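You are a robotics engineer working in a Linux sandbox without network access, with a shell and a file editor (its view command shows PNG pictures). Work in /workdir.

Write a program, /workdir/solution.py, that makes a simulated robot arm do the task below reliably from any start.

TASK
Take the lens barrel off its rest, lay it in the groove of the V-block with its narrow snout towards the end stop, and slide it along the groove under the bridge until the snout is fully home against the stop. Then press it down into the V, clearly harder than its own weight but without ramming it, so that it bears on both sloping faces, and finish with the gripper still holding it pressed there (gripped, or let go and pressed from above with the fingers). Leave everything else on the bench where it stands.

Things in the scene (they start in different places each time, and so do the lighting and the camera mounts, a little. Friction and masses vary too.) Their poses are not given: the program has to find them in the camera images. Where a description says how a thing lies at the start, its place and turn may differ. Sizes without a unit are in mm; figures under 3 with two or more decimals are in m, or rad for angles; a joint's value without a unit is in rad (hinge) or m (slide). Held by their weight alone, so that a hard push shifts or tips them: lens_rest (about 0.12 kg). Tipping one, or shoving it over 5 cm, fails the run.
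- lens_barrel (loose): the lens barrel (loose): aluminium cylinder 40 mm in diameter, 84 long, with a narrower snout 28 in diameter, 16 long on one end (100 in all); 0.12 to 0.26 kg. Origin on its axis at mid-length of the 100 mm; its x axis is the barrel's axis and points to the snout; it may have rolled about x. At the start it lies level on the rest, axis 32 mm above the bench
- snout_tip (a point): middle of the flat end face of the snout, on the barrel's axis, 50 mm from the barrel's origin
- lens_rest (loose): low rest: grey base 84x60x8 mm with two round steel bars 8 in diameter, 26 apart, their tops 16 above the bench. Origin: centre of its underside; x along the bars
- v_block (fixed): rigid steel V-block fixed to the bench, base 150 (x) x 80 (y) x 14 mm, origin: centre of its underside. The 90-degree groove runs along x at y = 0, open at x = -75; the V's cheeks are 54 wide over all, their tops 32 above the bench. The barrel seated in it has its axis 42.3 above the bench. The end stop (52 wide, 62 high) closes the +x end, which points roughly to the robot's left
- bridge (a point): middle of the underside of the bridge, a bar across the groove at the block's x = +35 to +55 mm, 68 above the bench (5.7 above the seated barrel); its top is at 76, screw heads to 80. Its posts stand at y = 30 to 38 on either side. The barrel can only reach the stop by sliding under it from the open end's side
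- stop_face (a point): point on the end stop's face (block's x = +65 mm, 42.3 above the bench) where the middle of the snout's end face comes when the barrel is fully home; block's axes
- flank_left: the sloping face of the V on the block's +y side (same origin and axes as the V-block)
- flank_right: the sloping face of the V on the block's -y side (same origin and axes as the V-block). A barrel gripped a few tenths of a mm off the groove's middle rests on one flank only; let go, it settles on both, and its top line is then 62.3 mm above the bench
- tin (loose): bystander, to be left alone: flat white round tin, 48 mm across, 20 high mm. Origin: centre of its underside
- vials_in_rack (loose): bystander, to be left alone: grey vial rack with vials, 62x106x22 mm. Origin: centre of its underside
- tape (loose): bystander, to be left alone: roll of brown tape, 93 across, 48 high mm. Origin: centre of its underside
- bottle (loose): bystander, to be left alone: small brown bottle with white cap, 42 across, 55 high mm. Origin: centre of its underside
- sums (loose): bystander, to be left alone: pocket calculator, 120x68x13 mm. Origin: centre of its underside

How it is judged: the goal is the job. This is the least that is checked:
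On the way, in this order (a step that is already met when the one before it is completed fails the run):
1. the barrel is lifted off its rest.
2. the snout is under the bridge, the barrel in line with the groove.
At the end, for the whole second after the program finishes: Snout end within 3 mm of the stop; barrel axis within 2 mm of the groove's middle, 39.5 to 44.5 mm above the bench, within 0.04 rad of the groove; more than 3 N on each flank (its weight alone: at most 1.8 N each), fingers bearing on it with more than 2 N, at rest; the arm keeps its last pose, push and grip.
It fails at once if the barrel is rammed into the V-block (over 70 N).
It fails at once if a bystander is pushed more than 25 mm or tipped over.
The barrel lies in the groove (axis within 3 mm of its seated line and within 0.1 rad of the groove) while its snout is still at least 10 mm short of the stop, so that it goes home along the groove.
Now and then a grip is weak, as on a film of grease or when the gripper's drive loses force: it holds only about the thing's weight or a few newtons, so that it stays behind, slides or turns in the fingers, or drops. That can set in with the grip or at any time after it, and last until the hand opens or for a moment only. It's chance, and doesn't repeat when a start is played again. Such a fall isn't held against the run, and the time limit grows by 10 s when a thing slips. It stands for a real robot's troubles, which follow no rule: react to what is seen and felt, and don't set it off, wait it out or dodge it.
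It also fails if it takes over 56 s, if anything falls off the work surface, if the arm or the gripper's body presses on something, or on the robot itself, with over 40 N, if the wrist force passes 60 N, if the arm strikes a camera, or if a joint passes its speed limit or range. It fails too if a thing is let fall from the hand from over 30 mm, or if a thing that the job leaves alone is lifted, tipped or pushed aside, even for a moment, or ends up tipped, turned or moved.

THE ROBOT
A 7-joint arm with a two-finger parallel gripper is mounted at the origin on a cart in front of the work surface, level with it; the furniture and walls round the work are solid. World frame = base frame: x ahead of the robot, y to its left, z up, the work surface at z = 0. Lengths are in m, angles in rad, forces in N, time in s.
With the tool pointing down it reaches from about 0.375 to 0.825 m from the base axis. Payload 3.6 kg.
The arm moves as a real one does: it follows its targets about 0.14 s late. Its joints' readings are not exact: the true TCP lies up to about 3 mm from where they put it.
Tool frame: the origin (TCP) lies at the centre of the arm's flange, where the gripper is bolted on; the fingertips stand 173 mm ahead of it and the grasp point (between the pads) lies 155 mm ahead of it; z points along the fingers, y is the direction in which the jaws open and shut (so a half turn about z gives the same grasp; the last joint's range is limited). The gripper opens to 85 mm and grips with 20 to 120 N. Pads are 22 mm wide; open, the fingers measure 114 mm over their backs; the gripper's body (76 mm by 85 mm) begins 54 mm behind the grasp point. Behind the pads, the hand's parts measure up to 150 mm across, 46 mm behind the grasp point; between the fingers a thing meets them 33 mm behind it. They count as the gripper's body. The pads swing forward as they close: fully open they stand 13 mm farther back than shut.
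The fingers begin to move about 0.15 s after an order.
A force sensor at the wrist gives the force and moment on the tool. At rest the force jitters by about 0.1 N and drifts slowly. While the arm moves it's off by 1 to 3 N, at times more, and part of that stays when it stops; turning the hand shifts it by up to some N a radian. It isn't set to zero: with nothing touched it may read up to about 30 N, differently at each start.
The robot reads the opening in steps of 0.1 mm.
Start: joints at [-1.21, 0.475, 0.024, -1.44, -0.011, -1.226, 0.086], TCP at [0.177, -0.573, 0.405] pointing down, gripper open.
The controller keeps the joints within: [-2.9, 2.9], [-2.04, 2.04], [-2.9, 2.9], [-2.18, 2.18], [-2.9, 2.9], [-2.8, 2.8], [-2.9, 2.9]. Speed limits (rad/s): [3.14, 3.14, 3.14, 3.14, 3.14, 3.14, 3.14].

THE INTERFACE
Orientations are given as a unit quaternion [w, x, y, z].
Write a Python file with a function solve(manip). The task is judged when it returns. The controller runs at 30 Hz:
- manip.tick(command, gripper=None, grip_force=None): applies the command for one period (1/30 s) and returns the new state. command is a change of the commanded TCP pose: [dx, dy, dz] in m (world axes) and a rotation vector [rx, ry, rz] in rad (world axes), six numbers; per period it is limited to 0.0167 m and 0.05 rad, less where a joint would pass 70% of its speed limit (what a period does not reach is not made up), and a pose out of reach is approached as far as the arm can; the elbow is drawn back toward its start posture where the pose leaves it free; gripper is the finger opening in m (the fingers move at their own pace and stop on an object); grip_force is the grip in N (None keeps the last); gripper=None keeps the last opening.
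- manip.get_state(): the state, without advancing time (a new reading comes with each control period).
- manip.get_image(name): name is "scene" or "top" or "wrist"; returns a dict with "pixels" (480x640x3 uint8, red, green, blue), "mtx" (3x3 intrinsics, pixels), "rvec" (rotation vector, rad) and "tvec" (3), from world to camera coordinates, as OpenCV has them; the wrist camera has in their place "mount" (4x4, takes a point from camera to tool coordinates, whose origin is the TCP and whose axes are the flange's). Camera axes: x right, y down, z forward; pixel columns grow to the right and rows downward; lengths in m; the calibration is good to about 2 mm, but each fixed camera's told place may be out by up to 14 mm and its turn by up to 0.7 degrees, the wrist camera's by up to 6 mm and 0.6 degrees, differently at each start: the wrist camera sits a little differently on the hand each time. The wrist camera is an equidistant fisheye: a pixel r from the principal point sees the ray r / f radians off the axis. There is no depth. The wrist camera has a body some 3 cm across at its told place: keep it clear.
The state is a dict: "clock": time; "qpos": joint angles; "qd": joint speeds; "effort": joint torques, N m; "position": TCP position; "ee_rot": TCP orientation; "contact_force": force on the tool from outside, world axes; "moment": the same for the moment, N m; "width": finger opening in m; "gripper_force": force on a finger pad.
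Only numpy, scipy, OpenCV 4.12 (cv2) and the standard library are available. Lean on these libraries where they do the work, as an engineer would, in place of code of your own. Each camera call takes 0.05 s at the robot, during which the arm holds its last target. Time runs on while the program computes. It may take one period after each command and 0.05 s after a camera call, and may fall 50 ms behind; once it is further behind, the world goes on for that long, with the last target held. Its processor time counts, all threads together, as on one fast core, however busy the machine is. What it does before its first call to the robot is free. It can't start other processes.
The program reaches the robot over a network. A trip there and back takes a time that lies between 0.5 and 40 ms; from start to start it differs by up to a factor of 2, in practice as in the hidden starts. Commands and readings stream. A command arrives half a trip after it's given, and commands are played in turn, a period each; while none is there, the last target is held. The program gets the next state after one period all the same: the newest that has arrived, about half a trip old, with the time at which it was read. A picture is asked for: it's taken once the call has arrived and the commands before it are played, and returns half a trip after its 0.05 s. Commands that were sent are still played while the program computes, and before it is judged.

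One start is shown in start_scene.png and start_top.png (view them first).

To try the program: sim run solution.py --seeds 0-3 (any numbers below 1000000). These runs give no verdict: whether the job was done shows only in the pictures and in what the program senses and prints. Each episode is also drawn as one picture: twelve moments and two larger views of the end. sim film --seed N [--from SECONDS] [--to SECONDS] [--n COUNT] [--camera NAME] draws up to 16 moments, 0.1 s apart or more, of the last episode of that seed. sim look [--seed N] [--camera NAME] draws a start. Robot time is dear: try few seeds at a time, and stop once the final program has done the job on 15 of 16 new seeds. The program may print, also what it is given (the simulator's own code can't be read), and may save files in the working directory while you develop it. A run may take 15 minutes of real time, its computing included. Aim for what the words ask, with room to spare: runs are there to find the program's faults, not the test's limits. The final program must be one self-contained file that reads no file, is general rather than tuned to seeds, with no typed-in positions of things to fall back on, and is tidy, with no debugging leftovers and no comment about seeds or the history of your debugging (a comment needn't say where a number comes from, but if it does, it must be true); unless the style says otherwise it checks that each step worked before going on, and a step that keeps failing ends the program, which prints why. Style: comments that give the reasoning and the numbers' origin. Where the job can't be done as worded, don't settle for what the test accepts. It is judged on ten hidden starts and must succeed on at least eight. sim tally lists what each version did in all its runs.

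View /workdir/start_scene.png

View /workdir/start_top.png

```bash
cd /workdir; ls -la; sim --help; sim run --help; sim look --help; sim film --help; nproc; python3 -c "import cv2, scipy; print(cv2.__version__, scipy.__version__)"; python3 -c "import matplotlib"
```

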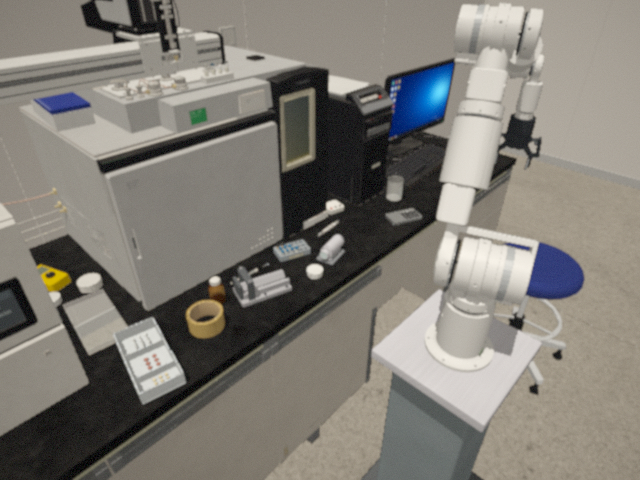

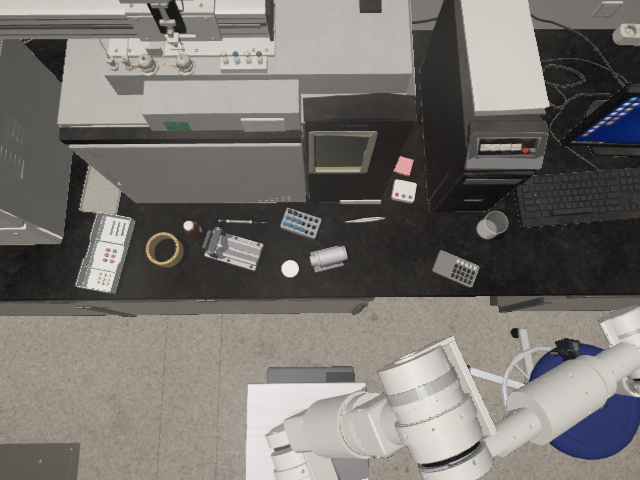

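```text
total 940
drwxr-xr-x  3 agent agent   4096 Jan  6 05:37 .
drwxr-xr-x 23 root  root    4096 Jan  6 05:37 ..
drwxr-xr-x  2 agent agent   4096 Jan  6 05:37 pics
-rw-r--r--  1 agent agent 499995 Jan  1  1970 start_scene.png
-rw-r--r--  1 agent agent 443490 Jan  1  1970 start_top.png
usage: sim [-h] {run,look,film,tally} ...

positional arguments:
  {run,look,film,tally}

options:
  -h, --help            show this help message and exit
usage: sim run [-h] [--seeds SEEDS] [--film] program

positional arguments:
  program

options:
  -h, --help     show this help message and exit
  --seeds SEEDS
  --film
usage: sim look [-h] [--seed SEED] [--camera CAMERA]

options:
  -h, --help       show this help message and exit
  --seed SEED
  --camera CAMERA
usage: sim film [-h] [--seed SEED] [--from START] [--to STOP] [--n N]
                [--camera CAMERA]

options:
  -h, --help       show this help message and exit
  --seed SEED
  --from START
  --to STOP
  --n N
  --camera CAMERA
4
4.12.0 1.16.1
Traceback (most recent call last):
  File "<string>", line 1, in <module>
    import matplotlib
ModuleNotFoundError: No module named 'matplotlib'
```

```bash
cd /workdir; ls -la . pics; for s in 1 2 3 4 5 6; do sim look --seed $s --camera top; done; sim look --seed 1 --camera wrist; sim tally; ls pics
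```

```text
.:
total 940
drwxr-xr-x  3 agent agent   4096 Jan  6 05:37 .
drwxr-xr-x 23 root  root    4096 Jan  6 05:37 ..
drwxr-xr-x  2 agent agent   4096 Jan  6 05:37 pics
-rw-r--r--  1 agent agent 499995 Jan  1  1970 start_scene.png
-rw-r--r--  1 agent agent 443490 Jan  1  1970 start_top.png

pics:
total 8
drwxr-xr-x 2 agent agent 4096 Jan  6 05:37 .
drwxr-xr-x 3 agent agent 4096 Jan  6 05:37 ..
picture: /workdir/pics/look_1.png
picture: /workdir/pics/look_2.png
picture: /workdir/pics/look_3.png
picture: /workdir/pics/look_4.png
picture: /workdir/pics/look_5.png
picture: /workdir/pics/look_6.png
picture: /workdir/pics/look_7.png
no runs yet
look_1.png
look_2.png
look_3.png
look_4.png
look_5.png
look_6.png
look_7.png
```

```bash
cd /workdir; python3 -c "
import cv2,numpy as np
ims=[cv2.imread(f'pics/look_{i}.png') for i in range(1,7)]
print(ims[0].shape)
cv2.imwrite('m.png',np.vstack([np.hstack(ims[i:i+2]) for i in (0,2,4)]))"
```

View /workdir/m.png

View /workdir/pics/look_7.png

```text
(480, 640, 3)
```

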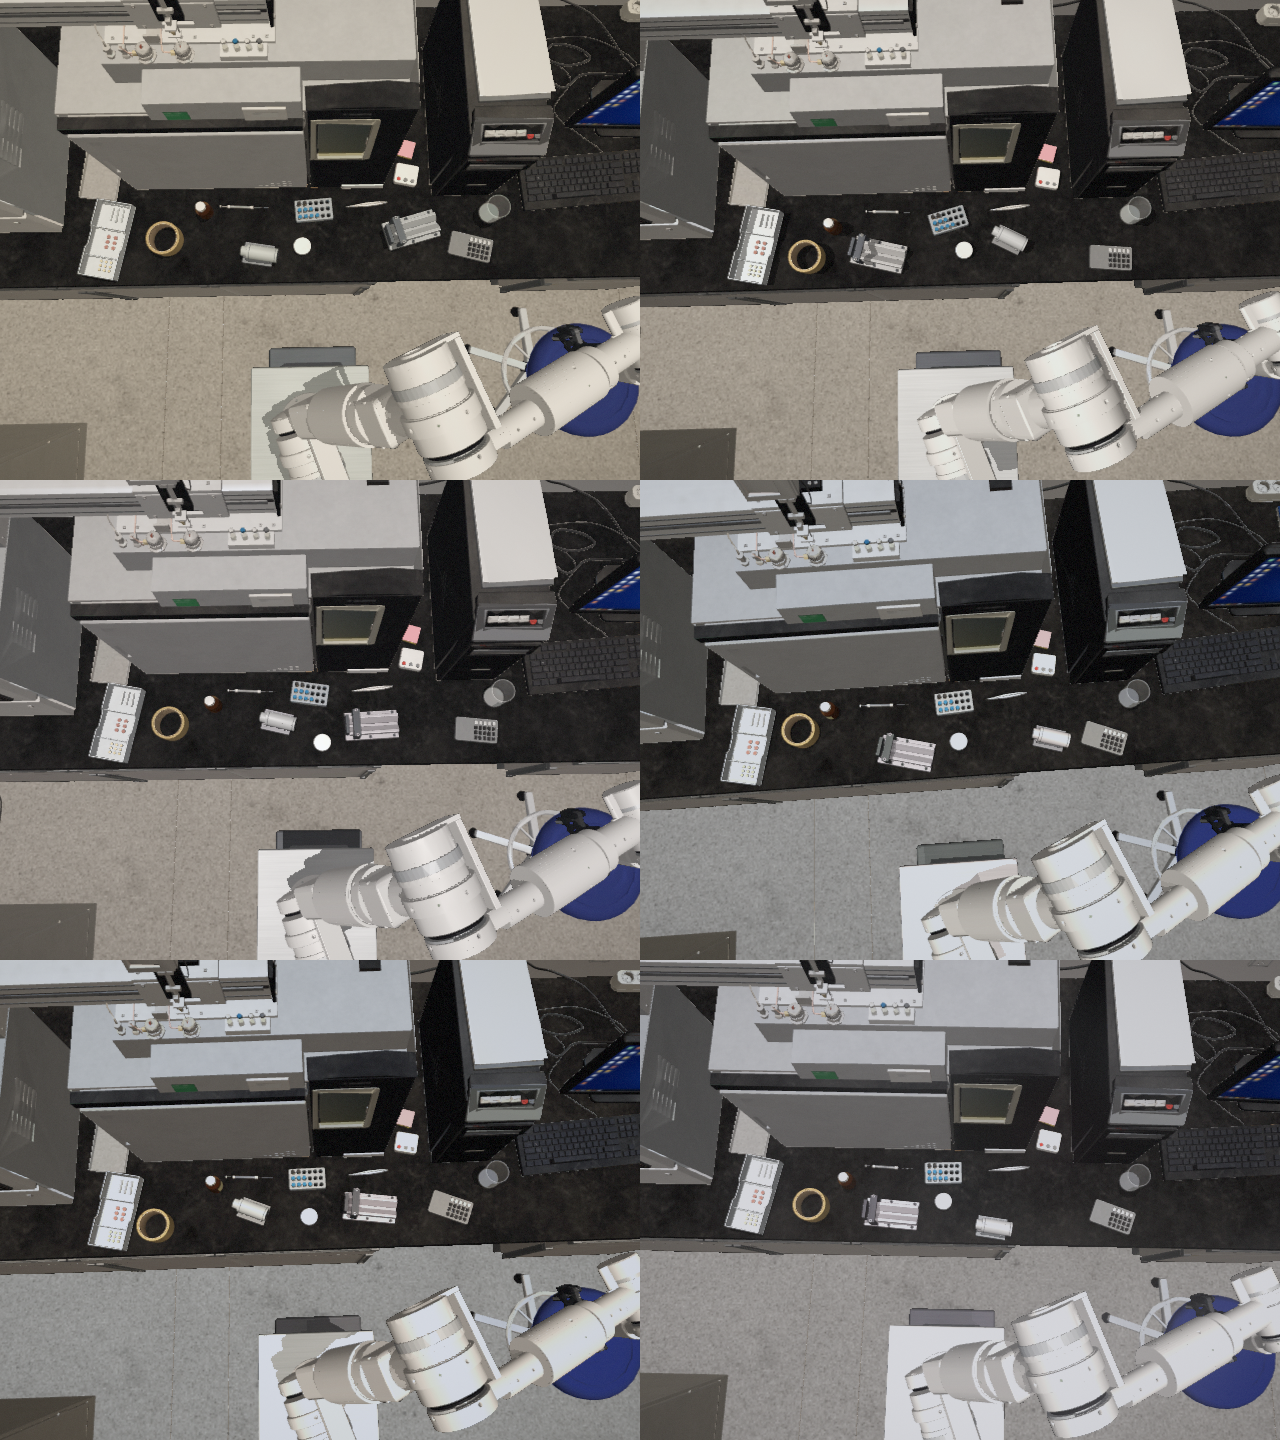

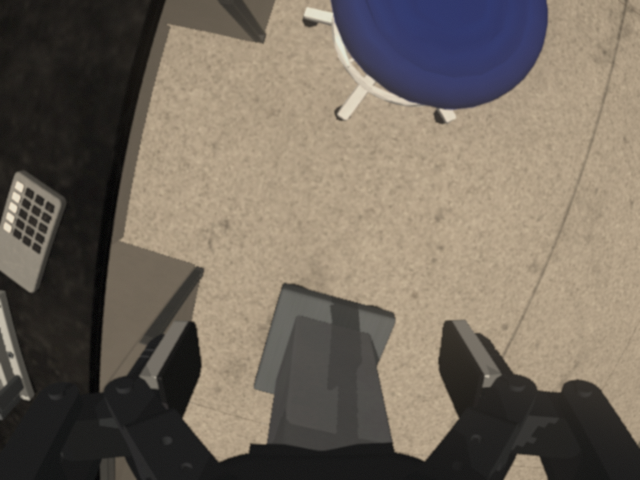

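```bash
cd /workdir; mkdir -p d; cat > p0.py <<'E'
import numpy as np, pickle, time
def solve(manip):
    s=manip.get_state()
    d={n:manip.get_image(n) for n in ('top','scene','wrist')}
    d['s']=s
    np.set_printoptions(precision=4,suppress=True)
    print(s)
    for n in ('top','scene','wrist'): print(n,{k:v for k,v in d[n].items() if k!='pixels'})
    pickle.dump(d,open('d/start_%d.pkl'%(int(d['top']['pixels'].sum())%1000000),'wb'))
E
sim run p0.py --seeds 0-7 > o.txt; head -70 o.txt; ls -lt d
```

```text
seed 0: ran (1.52 s)
  peaks (forces smoothed over 0.04 s; joint_speed as a share of its limit): {'wrist_N': 0.01, 'joint_speed': 0.0}
  printed:
    {'clock': 0.0, 'qpos': array([-1.2118,  0.4755,  0.0264, -1.4404, -0.0081, -1.2243,  0.0848]), 'qd': array([-0.0008, -0.001 , -0.0009,  0.0004,  0.0003,  0.0017, -0.    ]), 'effort': array([ -0.2149, -48.2936,  -2.4252,  18.9836,  -1.2356,   0.1288,
             0.0216]), 'position': array([ 0.1781, -0.5733,  0.4043]), 'ee_rot': array([-0.0015,  0.8051, -0.5931,  0.0018]), 'contact_force': array([  6.0871,  11.7998, -19.7712]), 'moment': array([ 0.3983, -0.0139,  0.1132]), 'gripper_force': 0.0, 'width': 0.085455}
    top {'mtx': array([[485.1156,   0.    , 320.3439],
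           [  0.    , 485.1156, 239.5851],
           [  0.    ,   0.    ,   1.    ]]), 'rvec': array([ 2.1178, -2.124 ,  0.2076]), 'tvec': array([-0.0105,  0.5244,  1.2864])}
    scene {'mtx': array([[435.9037,   0.    , 321.3614],
           [  0.    , 435.9037, 239.2485],
           [  0.    ,   0.    ,   1.    ]]), 'rvec': array([ 0.8823, -2.3444,  1.2215]), 'tvec': array([0.3255, 0.2451, 1.0669])}
    wrist {'mtx': array([[429.3027,   0.    , 317.9955],
           [  0.    , 429.3027, 241.0611],
           [  0.    ,   0.    ,   1.    ]]), 'mount': array([[-0.0006, -0.9568, -0.2907,  0.0735],
           [ 1.    , -0.0006, -0.    , -0.0035],
           [-0.0001, -0.2907,  0.9568,  0.0316],
           [ 0.    ,  0.    ,  0.    ,  1.    ]])}
seed 1: ran (1.53 s)
  peaks (forces smoothed over 0.04 s; joint_speed as a share of its limit): {'wrist_N': 0.01, 'joint_speed': 0.0}
  printed:
    {'clock': 0.0, 'qpos': array([-1.2118,  0.4756,  0.0264, -1.4404, -0.0081, -1.2242,  0.0847]), 'qd': array([-0.0007, -0.0006,  0.0013,  0.0013,  0.0004,  0.0008,  0.0003]), 'effort': array([ -0.2117, -48.2701,  -2.414 ,  19.0115,  -1.2147,   0.1378,
             0.0212]), 'position': array([ 0.1781, -0.5733,  0.4043]), 'ee_rot': array([-0.0015,  0.8051, -0.5931,  0.0018]), 'contact_force': array([  1.785 , -11.1775,  -5.0963]), 'moment': array([ 0.0301, -0.0135,  0.0301]), 'gripper_force': 0.0, 'width': 0.085455}
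    top {'mtx': array([[485.1156,   0.    , 320.3439],
           [  0.    , 485.1156, 239.5851],
           [  0.    ,   0.    ,   1.    ]]), 'rvec': array([ 2.1126, -2.153 ,  0.1808]), 'tvec': array([-0.0094,  0.4821,  1.2895])}
    scene {'mtx': array([[435.9037,   0.    , 321.3614],
           [  0.    , 435.9037, 239.2485],
           [  0.    ,   0.    ,   1.    ]]), 'rvec': array([ 0.9397, -2.3128,  1.2204]), 'tvec': array([0.3739, 0.257 , 1.0545])}
    wrist {'mtx': array([[429.3027,   0.    , 317.9955],
           [  0.    , 429.3027, 241.0611],
           [  0.    ,   0.    ,   1.    ]]), 'mount': array([[-0.0006, -0.9568, -0.2907,  0.0735],
           [ 1.    , -0.0006, -0.    , -0.0035],
           [-0.0001, -0.2907,  0.9568,  0.0316],
           [ 0.    ,  0.    ,  0.    ,  1.    ]])}
seed 2: ran (1.5 s)
  peaks (forces smoothed over 0.04 s; joint_speed as a share of its limit): {'wrist_N': 0.01, 'joint_speed': 0.0}
  printed:
    {'clock': 0.0, 'qpos': array([-1.2118,  0.4756,  0.0264, -1.4404, -0.0081, -1.2242,  0.0847]), 'qd': array([ 0.001 , -0.0001,  0.0007, -0.0004,  0.0003,  0.0002, -0.    ]), 'effort': array([ -0.2153, -48.2916,  -2.449 ,  18.9833,  -1.2292,   0.1304,
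            -0.0037]), 'position': array([ 0.1781, -0.5733,  0.4043]), 'ee_rot': array([-0.0015,  0.8051, -0.5931,  0.0018]), 'contact_force': array([ -0.4542,  -4.3182, -16.948 ]), 'moment': array([ 0.0854, -0.2563,  0.0622]), 'gripper_force': 0.0, 'width': 0.085455}
    top {'mtx': array([[485.1156,   0.    , 320.3439],
           [  0.    , 485.1156, 239.5851],
           [  0.    ,   0.    ,   1.    ]]), 'rvec': array([ 2.0838, -2.1499,  0.196 ]), 'tvec': array([-0.0058,  0.5124,  1.3166])}
    scene {'mtx': array([[435.9037,   0.    , 321.3614],
           [  0.    , 435.9037, 239.2485],
           [  0.    ,   0.    ,   1.    ]]), 'rvec': array([ 0.9362, -2.3268,  1.2207]), 'tvec': array([0.3336, 0.2495, 1.0701])}
    wrist {'mtx': array([[429.3027,   0.    , 317.9955],
           [  0.    , 429.3027, 241.0611],
           [  0.    ,   0.    ,   1.    ]]), 'mount': array([[-0.0006, -0.9568, -0.2907,  0.0735],
           [ 1.    , -0.0006, -0.    , -0.0035],
           [-0.0001, -0.2907,  0.9568,  0.0316],
           [ 0.    ,  0.    ,  0.    ,  1.    ]])}
seed 3: ran (1.53 s)
  peaks (forces smoothed over 0.04 s; joint_speed as a share of its limit): {'wrist_N': 0.01, 'joint_speed': 0.0}
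  printed:
    {'clock': 0.0, 'qpos': array([-1.2118,  0.4756,  0.0264, -1.4404, -0.0081, -1.2242,  0.0847]), 'qd': array([ 0.0004,  0.0001, -0.0002, -0.0002, -0.0002, -0.0007, -0.0002]), 'effort': array([ -0.1915, -48.2816,  -2.4367,  18.9619,  -1.2298,   0.144 ,
             0.0261]), 'position': array([ 0.1781, -0.5733,  0.4043]), 'ee_rot': array([-0.0015,  0.8051, -0.5931,  0.0018]), 'contact_force': array([ 5.5478, -0.0587,  0.4471]), 'moment': array([-0.0058, -0.0731,  0.0427]), 'gripper_force': 0.0, 'width': 0.085455}
    top {'mtx': array([[485.1156,   0.    , 320.3439],
           [  0.    , 485.1156, 239.5851],
           [  0.    ,   0.    ,   1.    ]]), 'rvec': array([ 2.1166, -2.1423,  0.1887]), 'tvec': array([-0.024 ,  0.5039,  1.3154])}
    scene {'mtx': array([[435.9037,   0.    , 321.3614],
           [  0.    , 435.9037, 239.2485],
           [  0.    ,   0.    ,   1.    ]]), 'rvec': array([ 0.9723, -2.3081,  1.2425]), 'tvec': array([0.3474, 0.2762, 1.0695])}
    wrist {'mtx': array([[429.3027,   0.    , 317.9955],
           [  0.    , 429.3027, 241.0611],
           [  0.    ,   0.    ,   1.    ]]), 'mount': array([[-0.0006, -0.9568, -0.2907,  0.0735],
           [ 1.    , -0.0006, -0.    , -0.0035],
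           [-0.0001, -0.2907,  0.9568,  0.0316],
           [ 0.    ,  0.    ,  0.    ,  1.    ]])}
seed 4: ran (1.53 s)
  peaks (forces smoothed over 0.04 s; joint_speed as a share of its limit): {'wrist_N': 0.01, 'joint_speed': 0.0}
total 21632
-rw-r--r-- 1 agent agent 2766488 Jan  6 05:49 start_113948.pkl
-rw-r--r-- 1 agent agent 2766488 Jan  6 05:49 start_49638.pkl
-rw-r--r-- 1 agent agent 2766488 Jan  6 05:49 start_803448.pkl
-rw-r--r-- 1 agent agent 2766488 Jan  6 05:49 start_110404.pkl
-rw-r--r-- 1 agent agent 2766488 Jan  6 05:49 start_202817.pkl
-rw-r--r-- 1 agent agent 2766488 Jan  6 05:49 start_26864.pkl
-rw-r--r-- 1 agent agent 2766488 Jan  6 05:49 start_427780.pkl
-rw-r--r-- 1 agent agent 2766488 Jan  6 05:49 start_352346.pkl
```

```bash
cd /workdir; i=0; for f in $(ls -tr d/start_*); do mv $f d/s$i.pkl; i=$((i+1)); done
cat > ortho.py <<'E'
import pickle,cv2,numpy as np
out=[]
for i in range(8):
    d=pickle.load(open(f'd/s{i}.pkl','rb'));t=d['top']
    R=cv2.Rodrigues(t['rvec'])[0];print(-R.T@t['tvec'])
    xs=np.arange(0.80,0.42,-0.001);ys=np.arange(0.5,-0.5,-0.001)
    X,Y=np.meshgrid(xs,ys,indexing='ij');P=np.stack([X,Y,0*X+0.02],-1)
    c=P@R.T+t['tvec'];uv=(c/c[...,2:])@t['mtx'].T
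    o=cv2.remap(t['pixels'][...,::-1].copy(),uv[...,0].astype('f4'),uv[...,1].astype('f4'),cv2.INTER_CUBIC)
    for x in (0.5,0.6,0.7): cv2.line(o,(0,int((0.8-x)*1000)),(20,int((0.8-x)*1000)),(0,0,255))
    out.append(o)
cv2.imwrite('m.png',np.vstack([np.hstack(out[i:i+2]) for i in (0,2,4,6)]))
E
python3 ortho.py
```

View /workdir/m.png

```text
[ 0.26527469 -0.02787074  1.38332197]
[ 0.25095525 -0.02794265  1.39009273]
[ 0.25767019 -0.01659224  1.35228576]
[ 0.26778817 -0.00892152  1.36312147]
[ 0.23843327 -0.02081196  1.3777457 ]
[ 0.26150083 -0.01954701  1.34538698]
[ 0.24267583 -0.03753862  1.38436637]
[ 0.25697891 -0.0118946   1.35107826]
```

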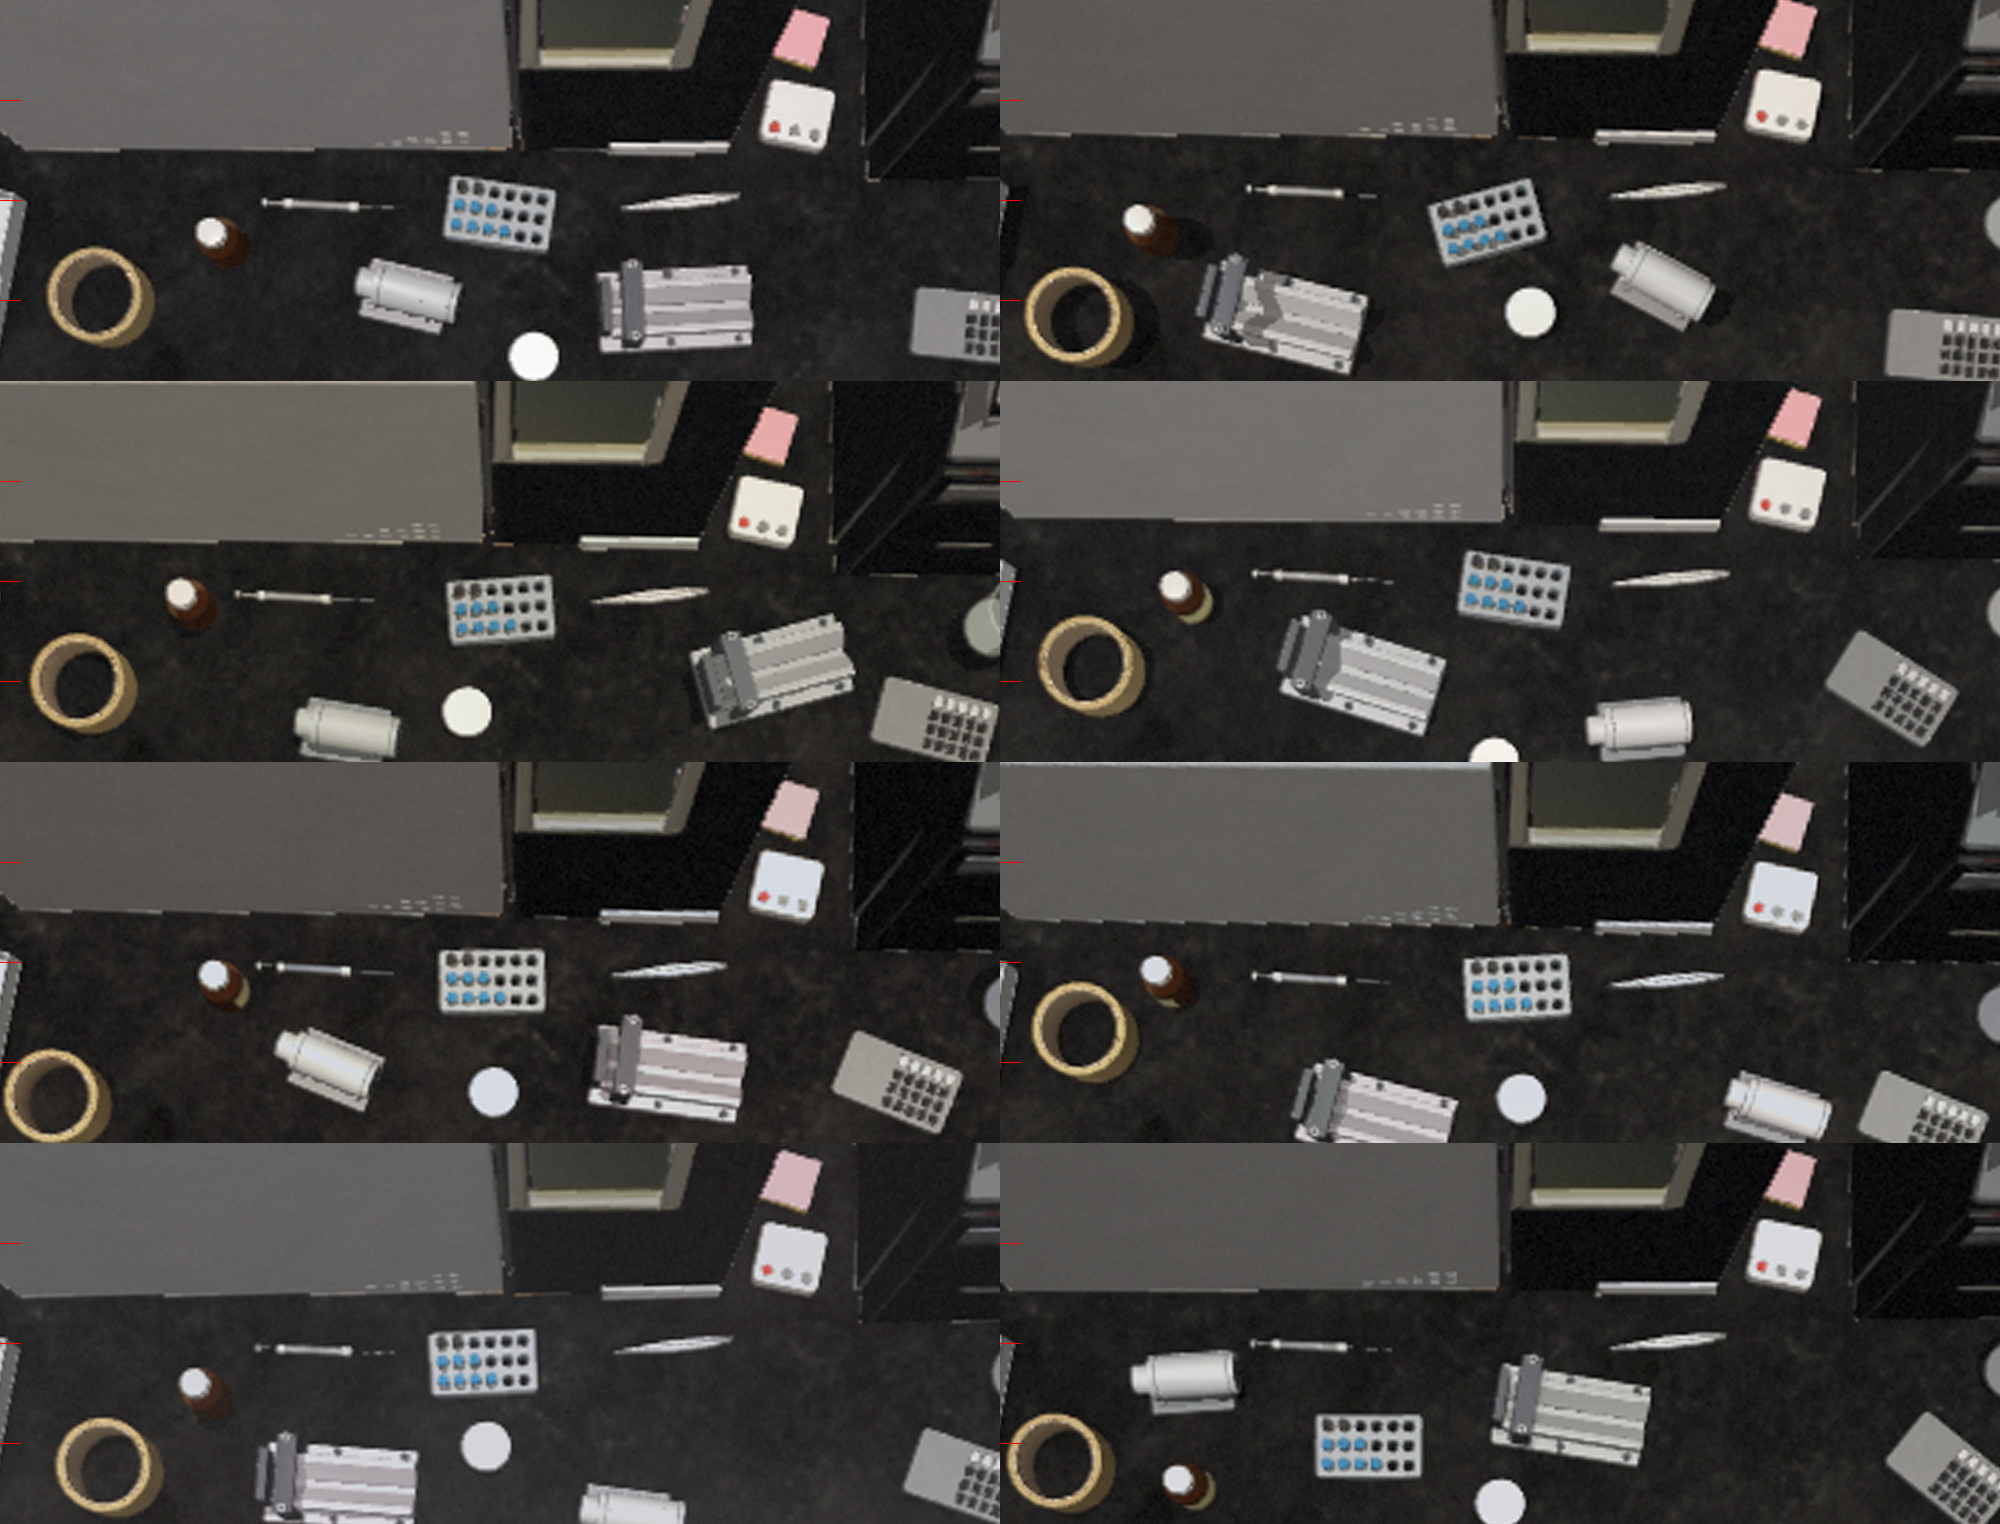

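```bash
cd /workdir; cat > coarse.py <<'E'
import cv2, numpy as np
from scipy.spatial.transform import Rotation as Rot
CELL=0.0025
XS=np.arange(0.30,0.76,CELL); YS=np.arange(-0.62,0.62,CELL)
def plan(t,z):
    R=cv2.Rodrigues(t['rvec'])[0]
    X,Y=np.meshgrid(XS,YS,indexing='ij');P=np.stack([X,Y,0*X+z],-1)
    c=P@R.T+t['tvec'];uv=((c/c[...,2:])@t['mtx'].T).astype('f4')
    return cv2.remap(t['pixels'].min(2).astype('f4'),uv[...,0],uv[...,1],cv2.INTER_LINEAR)
def block_look(x,y):
    g=np.where((abs(x)<.075)&(abs(y)<.04),np.where(x>.035,.55,1.),0.)
    return g,(abs(x)<.087)&(abs(y)<.052)
def barrel_look(x,y,rest=True):
    r=np.where(x>.034,.014,.02)
    ins=(abs(x)<.05)&(abs(y)<r)
    g=ins*(.55+.45*np.sqrt(np.clip(1-(y/r)**2,0,1)))
    m=(abs(x)<.06)&(abs(y)<.044)
    if rest: m&=ins|(abs(x)>.044)|(abs(y)>.036)
    else: m&=abs(y)<.028
    return g,m
def search(im,look,yaws,half,k=3):
    u=np.arange(-half,half+1)*CELL;U,V=np.meshgrid(u,u,indexing='ij')
    S=[]
    for a in yaws:
        g,m=look(U*np.cos(a)+V*np.sin(a),-U*np.sin(a)+V*np.cos(a))
        w=(m/m.sum()).astype('f4');g=g-(g*w).sum();g=(g*w/np.sqrt((g*g*w).sum())).astype('f4')
        mu=cv2.filter2D(im,-1,w);var=cv2.filter2D(im*im,-1,w)-mu*mu
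        S.append(cv2.filter2D(im,-1,g)/np.sqrt(np.maximum(var,0)+15**2))
    S=np.array(S);b=S.max(0);out=[]
    for _ in range(k):
        i,j=np.unravel_index(b.argmax(),b.shape);out.append((XS[i],YS[j],yaws[S[:,i,j].argmax()],b[i,j]))
        cv2.circle(b,(int(j),int(i)),16,-1,-1)
    return np.array(out)
def coarse(t):
    return search(plan(t,.02),block_look,np.radians(np.arange(30,151,6)),42),search(plan(t,.032),barrel_look,np.radians(np.arange(0,360,8)),30)
E
python3 -c "
from coarse import *
import pickle,time
np.set_printoptions(precision=3,suppress=True,linewidth=200)
for i in range(8):
    t=pickle.load(open(f'd/s{i}.pkl','rb'))['top'];t0=time.process_time();a,b=coarse(t);print(i,time.process_time()-t0);print(a.ravel());print(b.ravel())
"
```

```text
0 0.84076001
[ 0.49  -0.175  1.676  0.829  0.475 -0.46   1.571  0.692  0.588  0.02   1.571  0.657]
[ 0.508  0.092  1.396  0.951  0.578 -0.543  5.306  0.797  0.758 -0.528  1.676  0.786]
1 0.7283963699999998
[ 0.483  0.215  1.361  0.813  0.453 -0.433  1.571  0.7    0.568  0.03   1.885  0.641]
[ 0.518 -0.16   1.117  0.955  0.585 -0.528  5.166  0.832  0.69  -0.273  1.815  0.749]
2 0.7361086430000001
[ 0.513 -0.273  1.78   0.835  0.758 -0.523  1.571  0.669  0.573  0.017  1.571  0.653]
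[ 0.453  0.152  1.396  0.958  0.758 -0.27   0.     0.816  0.563 -0.505  5.445  0.78 ]
3 0.7405407249999998
[ 0.505  0.137  1.257  0.858  0.5   -0.378  1.047  0.695  0.593  0.005  1.571  0.66 ]
[ 0.455 -0.138  1.676  0.959  0.578 -0.53   5.166  0.834  0.758 -0.525  1.536  0.805]
4 0.7286215189999998
[ 0.488 -0.168  1.466  0.866  0.488 -0.383  1.152  0.684  0.578  0.027  1.571  0.656]
[ 0.5    0.172  1.257  0.935  0.568 -0.525  5.445  0.753  0.753 -0.515  1.676  0.744]
5 0.7736217959999996
[ 0.445  0.125  1.257  0.849  0.575  0.002  1.571  0.655  0.758 -0.538  1.571  0.618]
[ 0.455 -0.275  1.257  0.959  0.758 -0.285  0.     0.908  0.558 -0.52   5.445  0.768]
6 0.7641844650000005
[ 0.458  0.16   1.466  0.845  0.47  -0.455  1.257  0.68   0.578  0.035  1.571  0.656]
[ 0.428 -0.13   1.396  0.944  0.758 -0.513  1.536  0.812  0.58  -0.533  5.445  0.782]
7 0.7023712199999999
[ 0.53  -0.07   1.361  0.845  0.483 -0.44   0.838  0.68   0.5    0.15   1.571  0.654]
[ 0.565  0.315  1.676  0.947  0.758 -0.52   1.536  0.812  0.583 -0.528  5.445  0.765]
```

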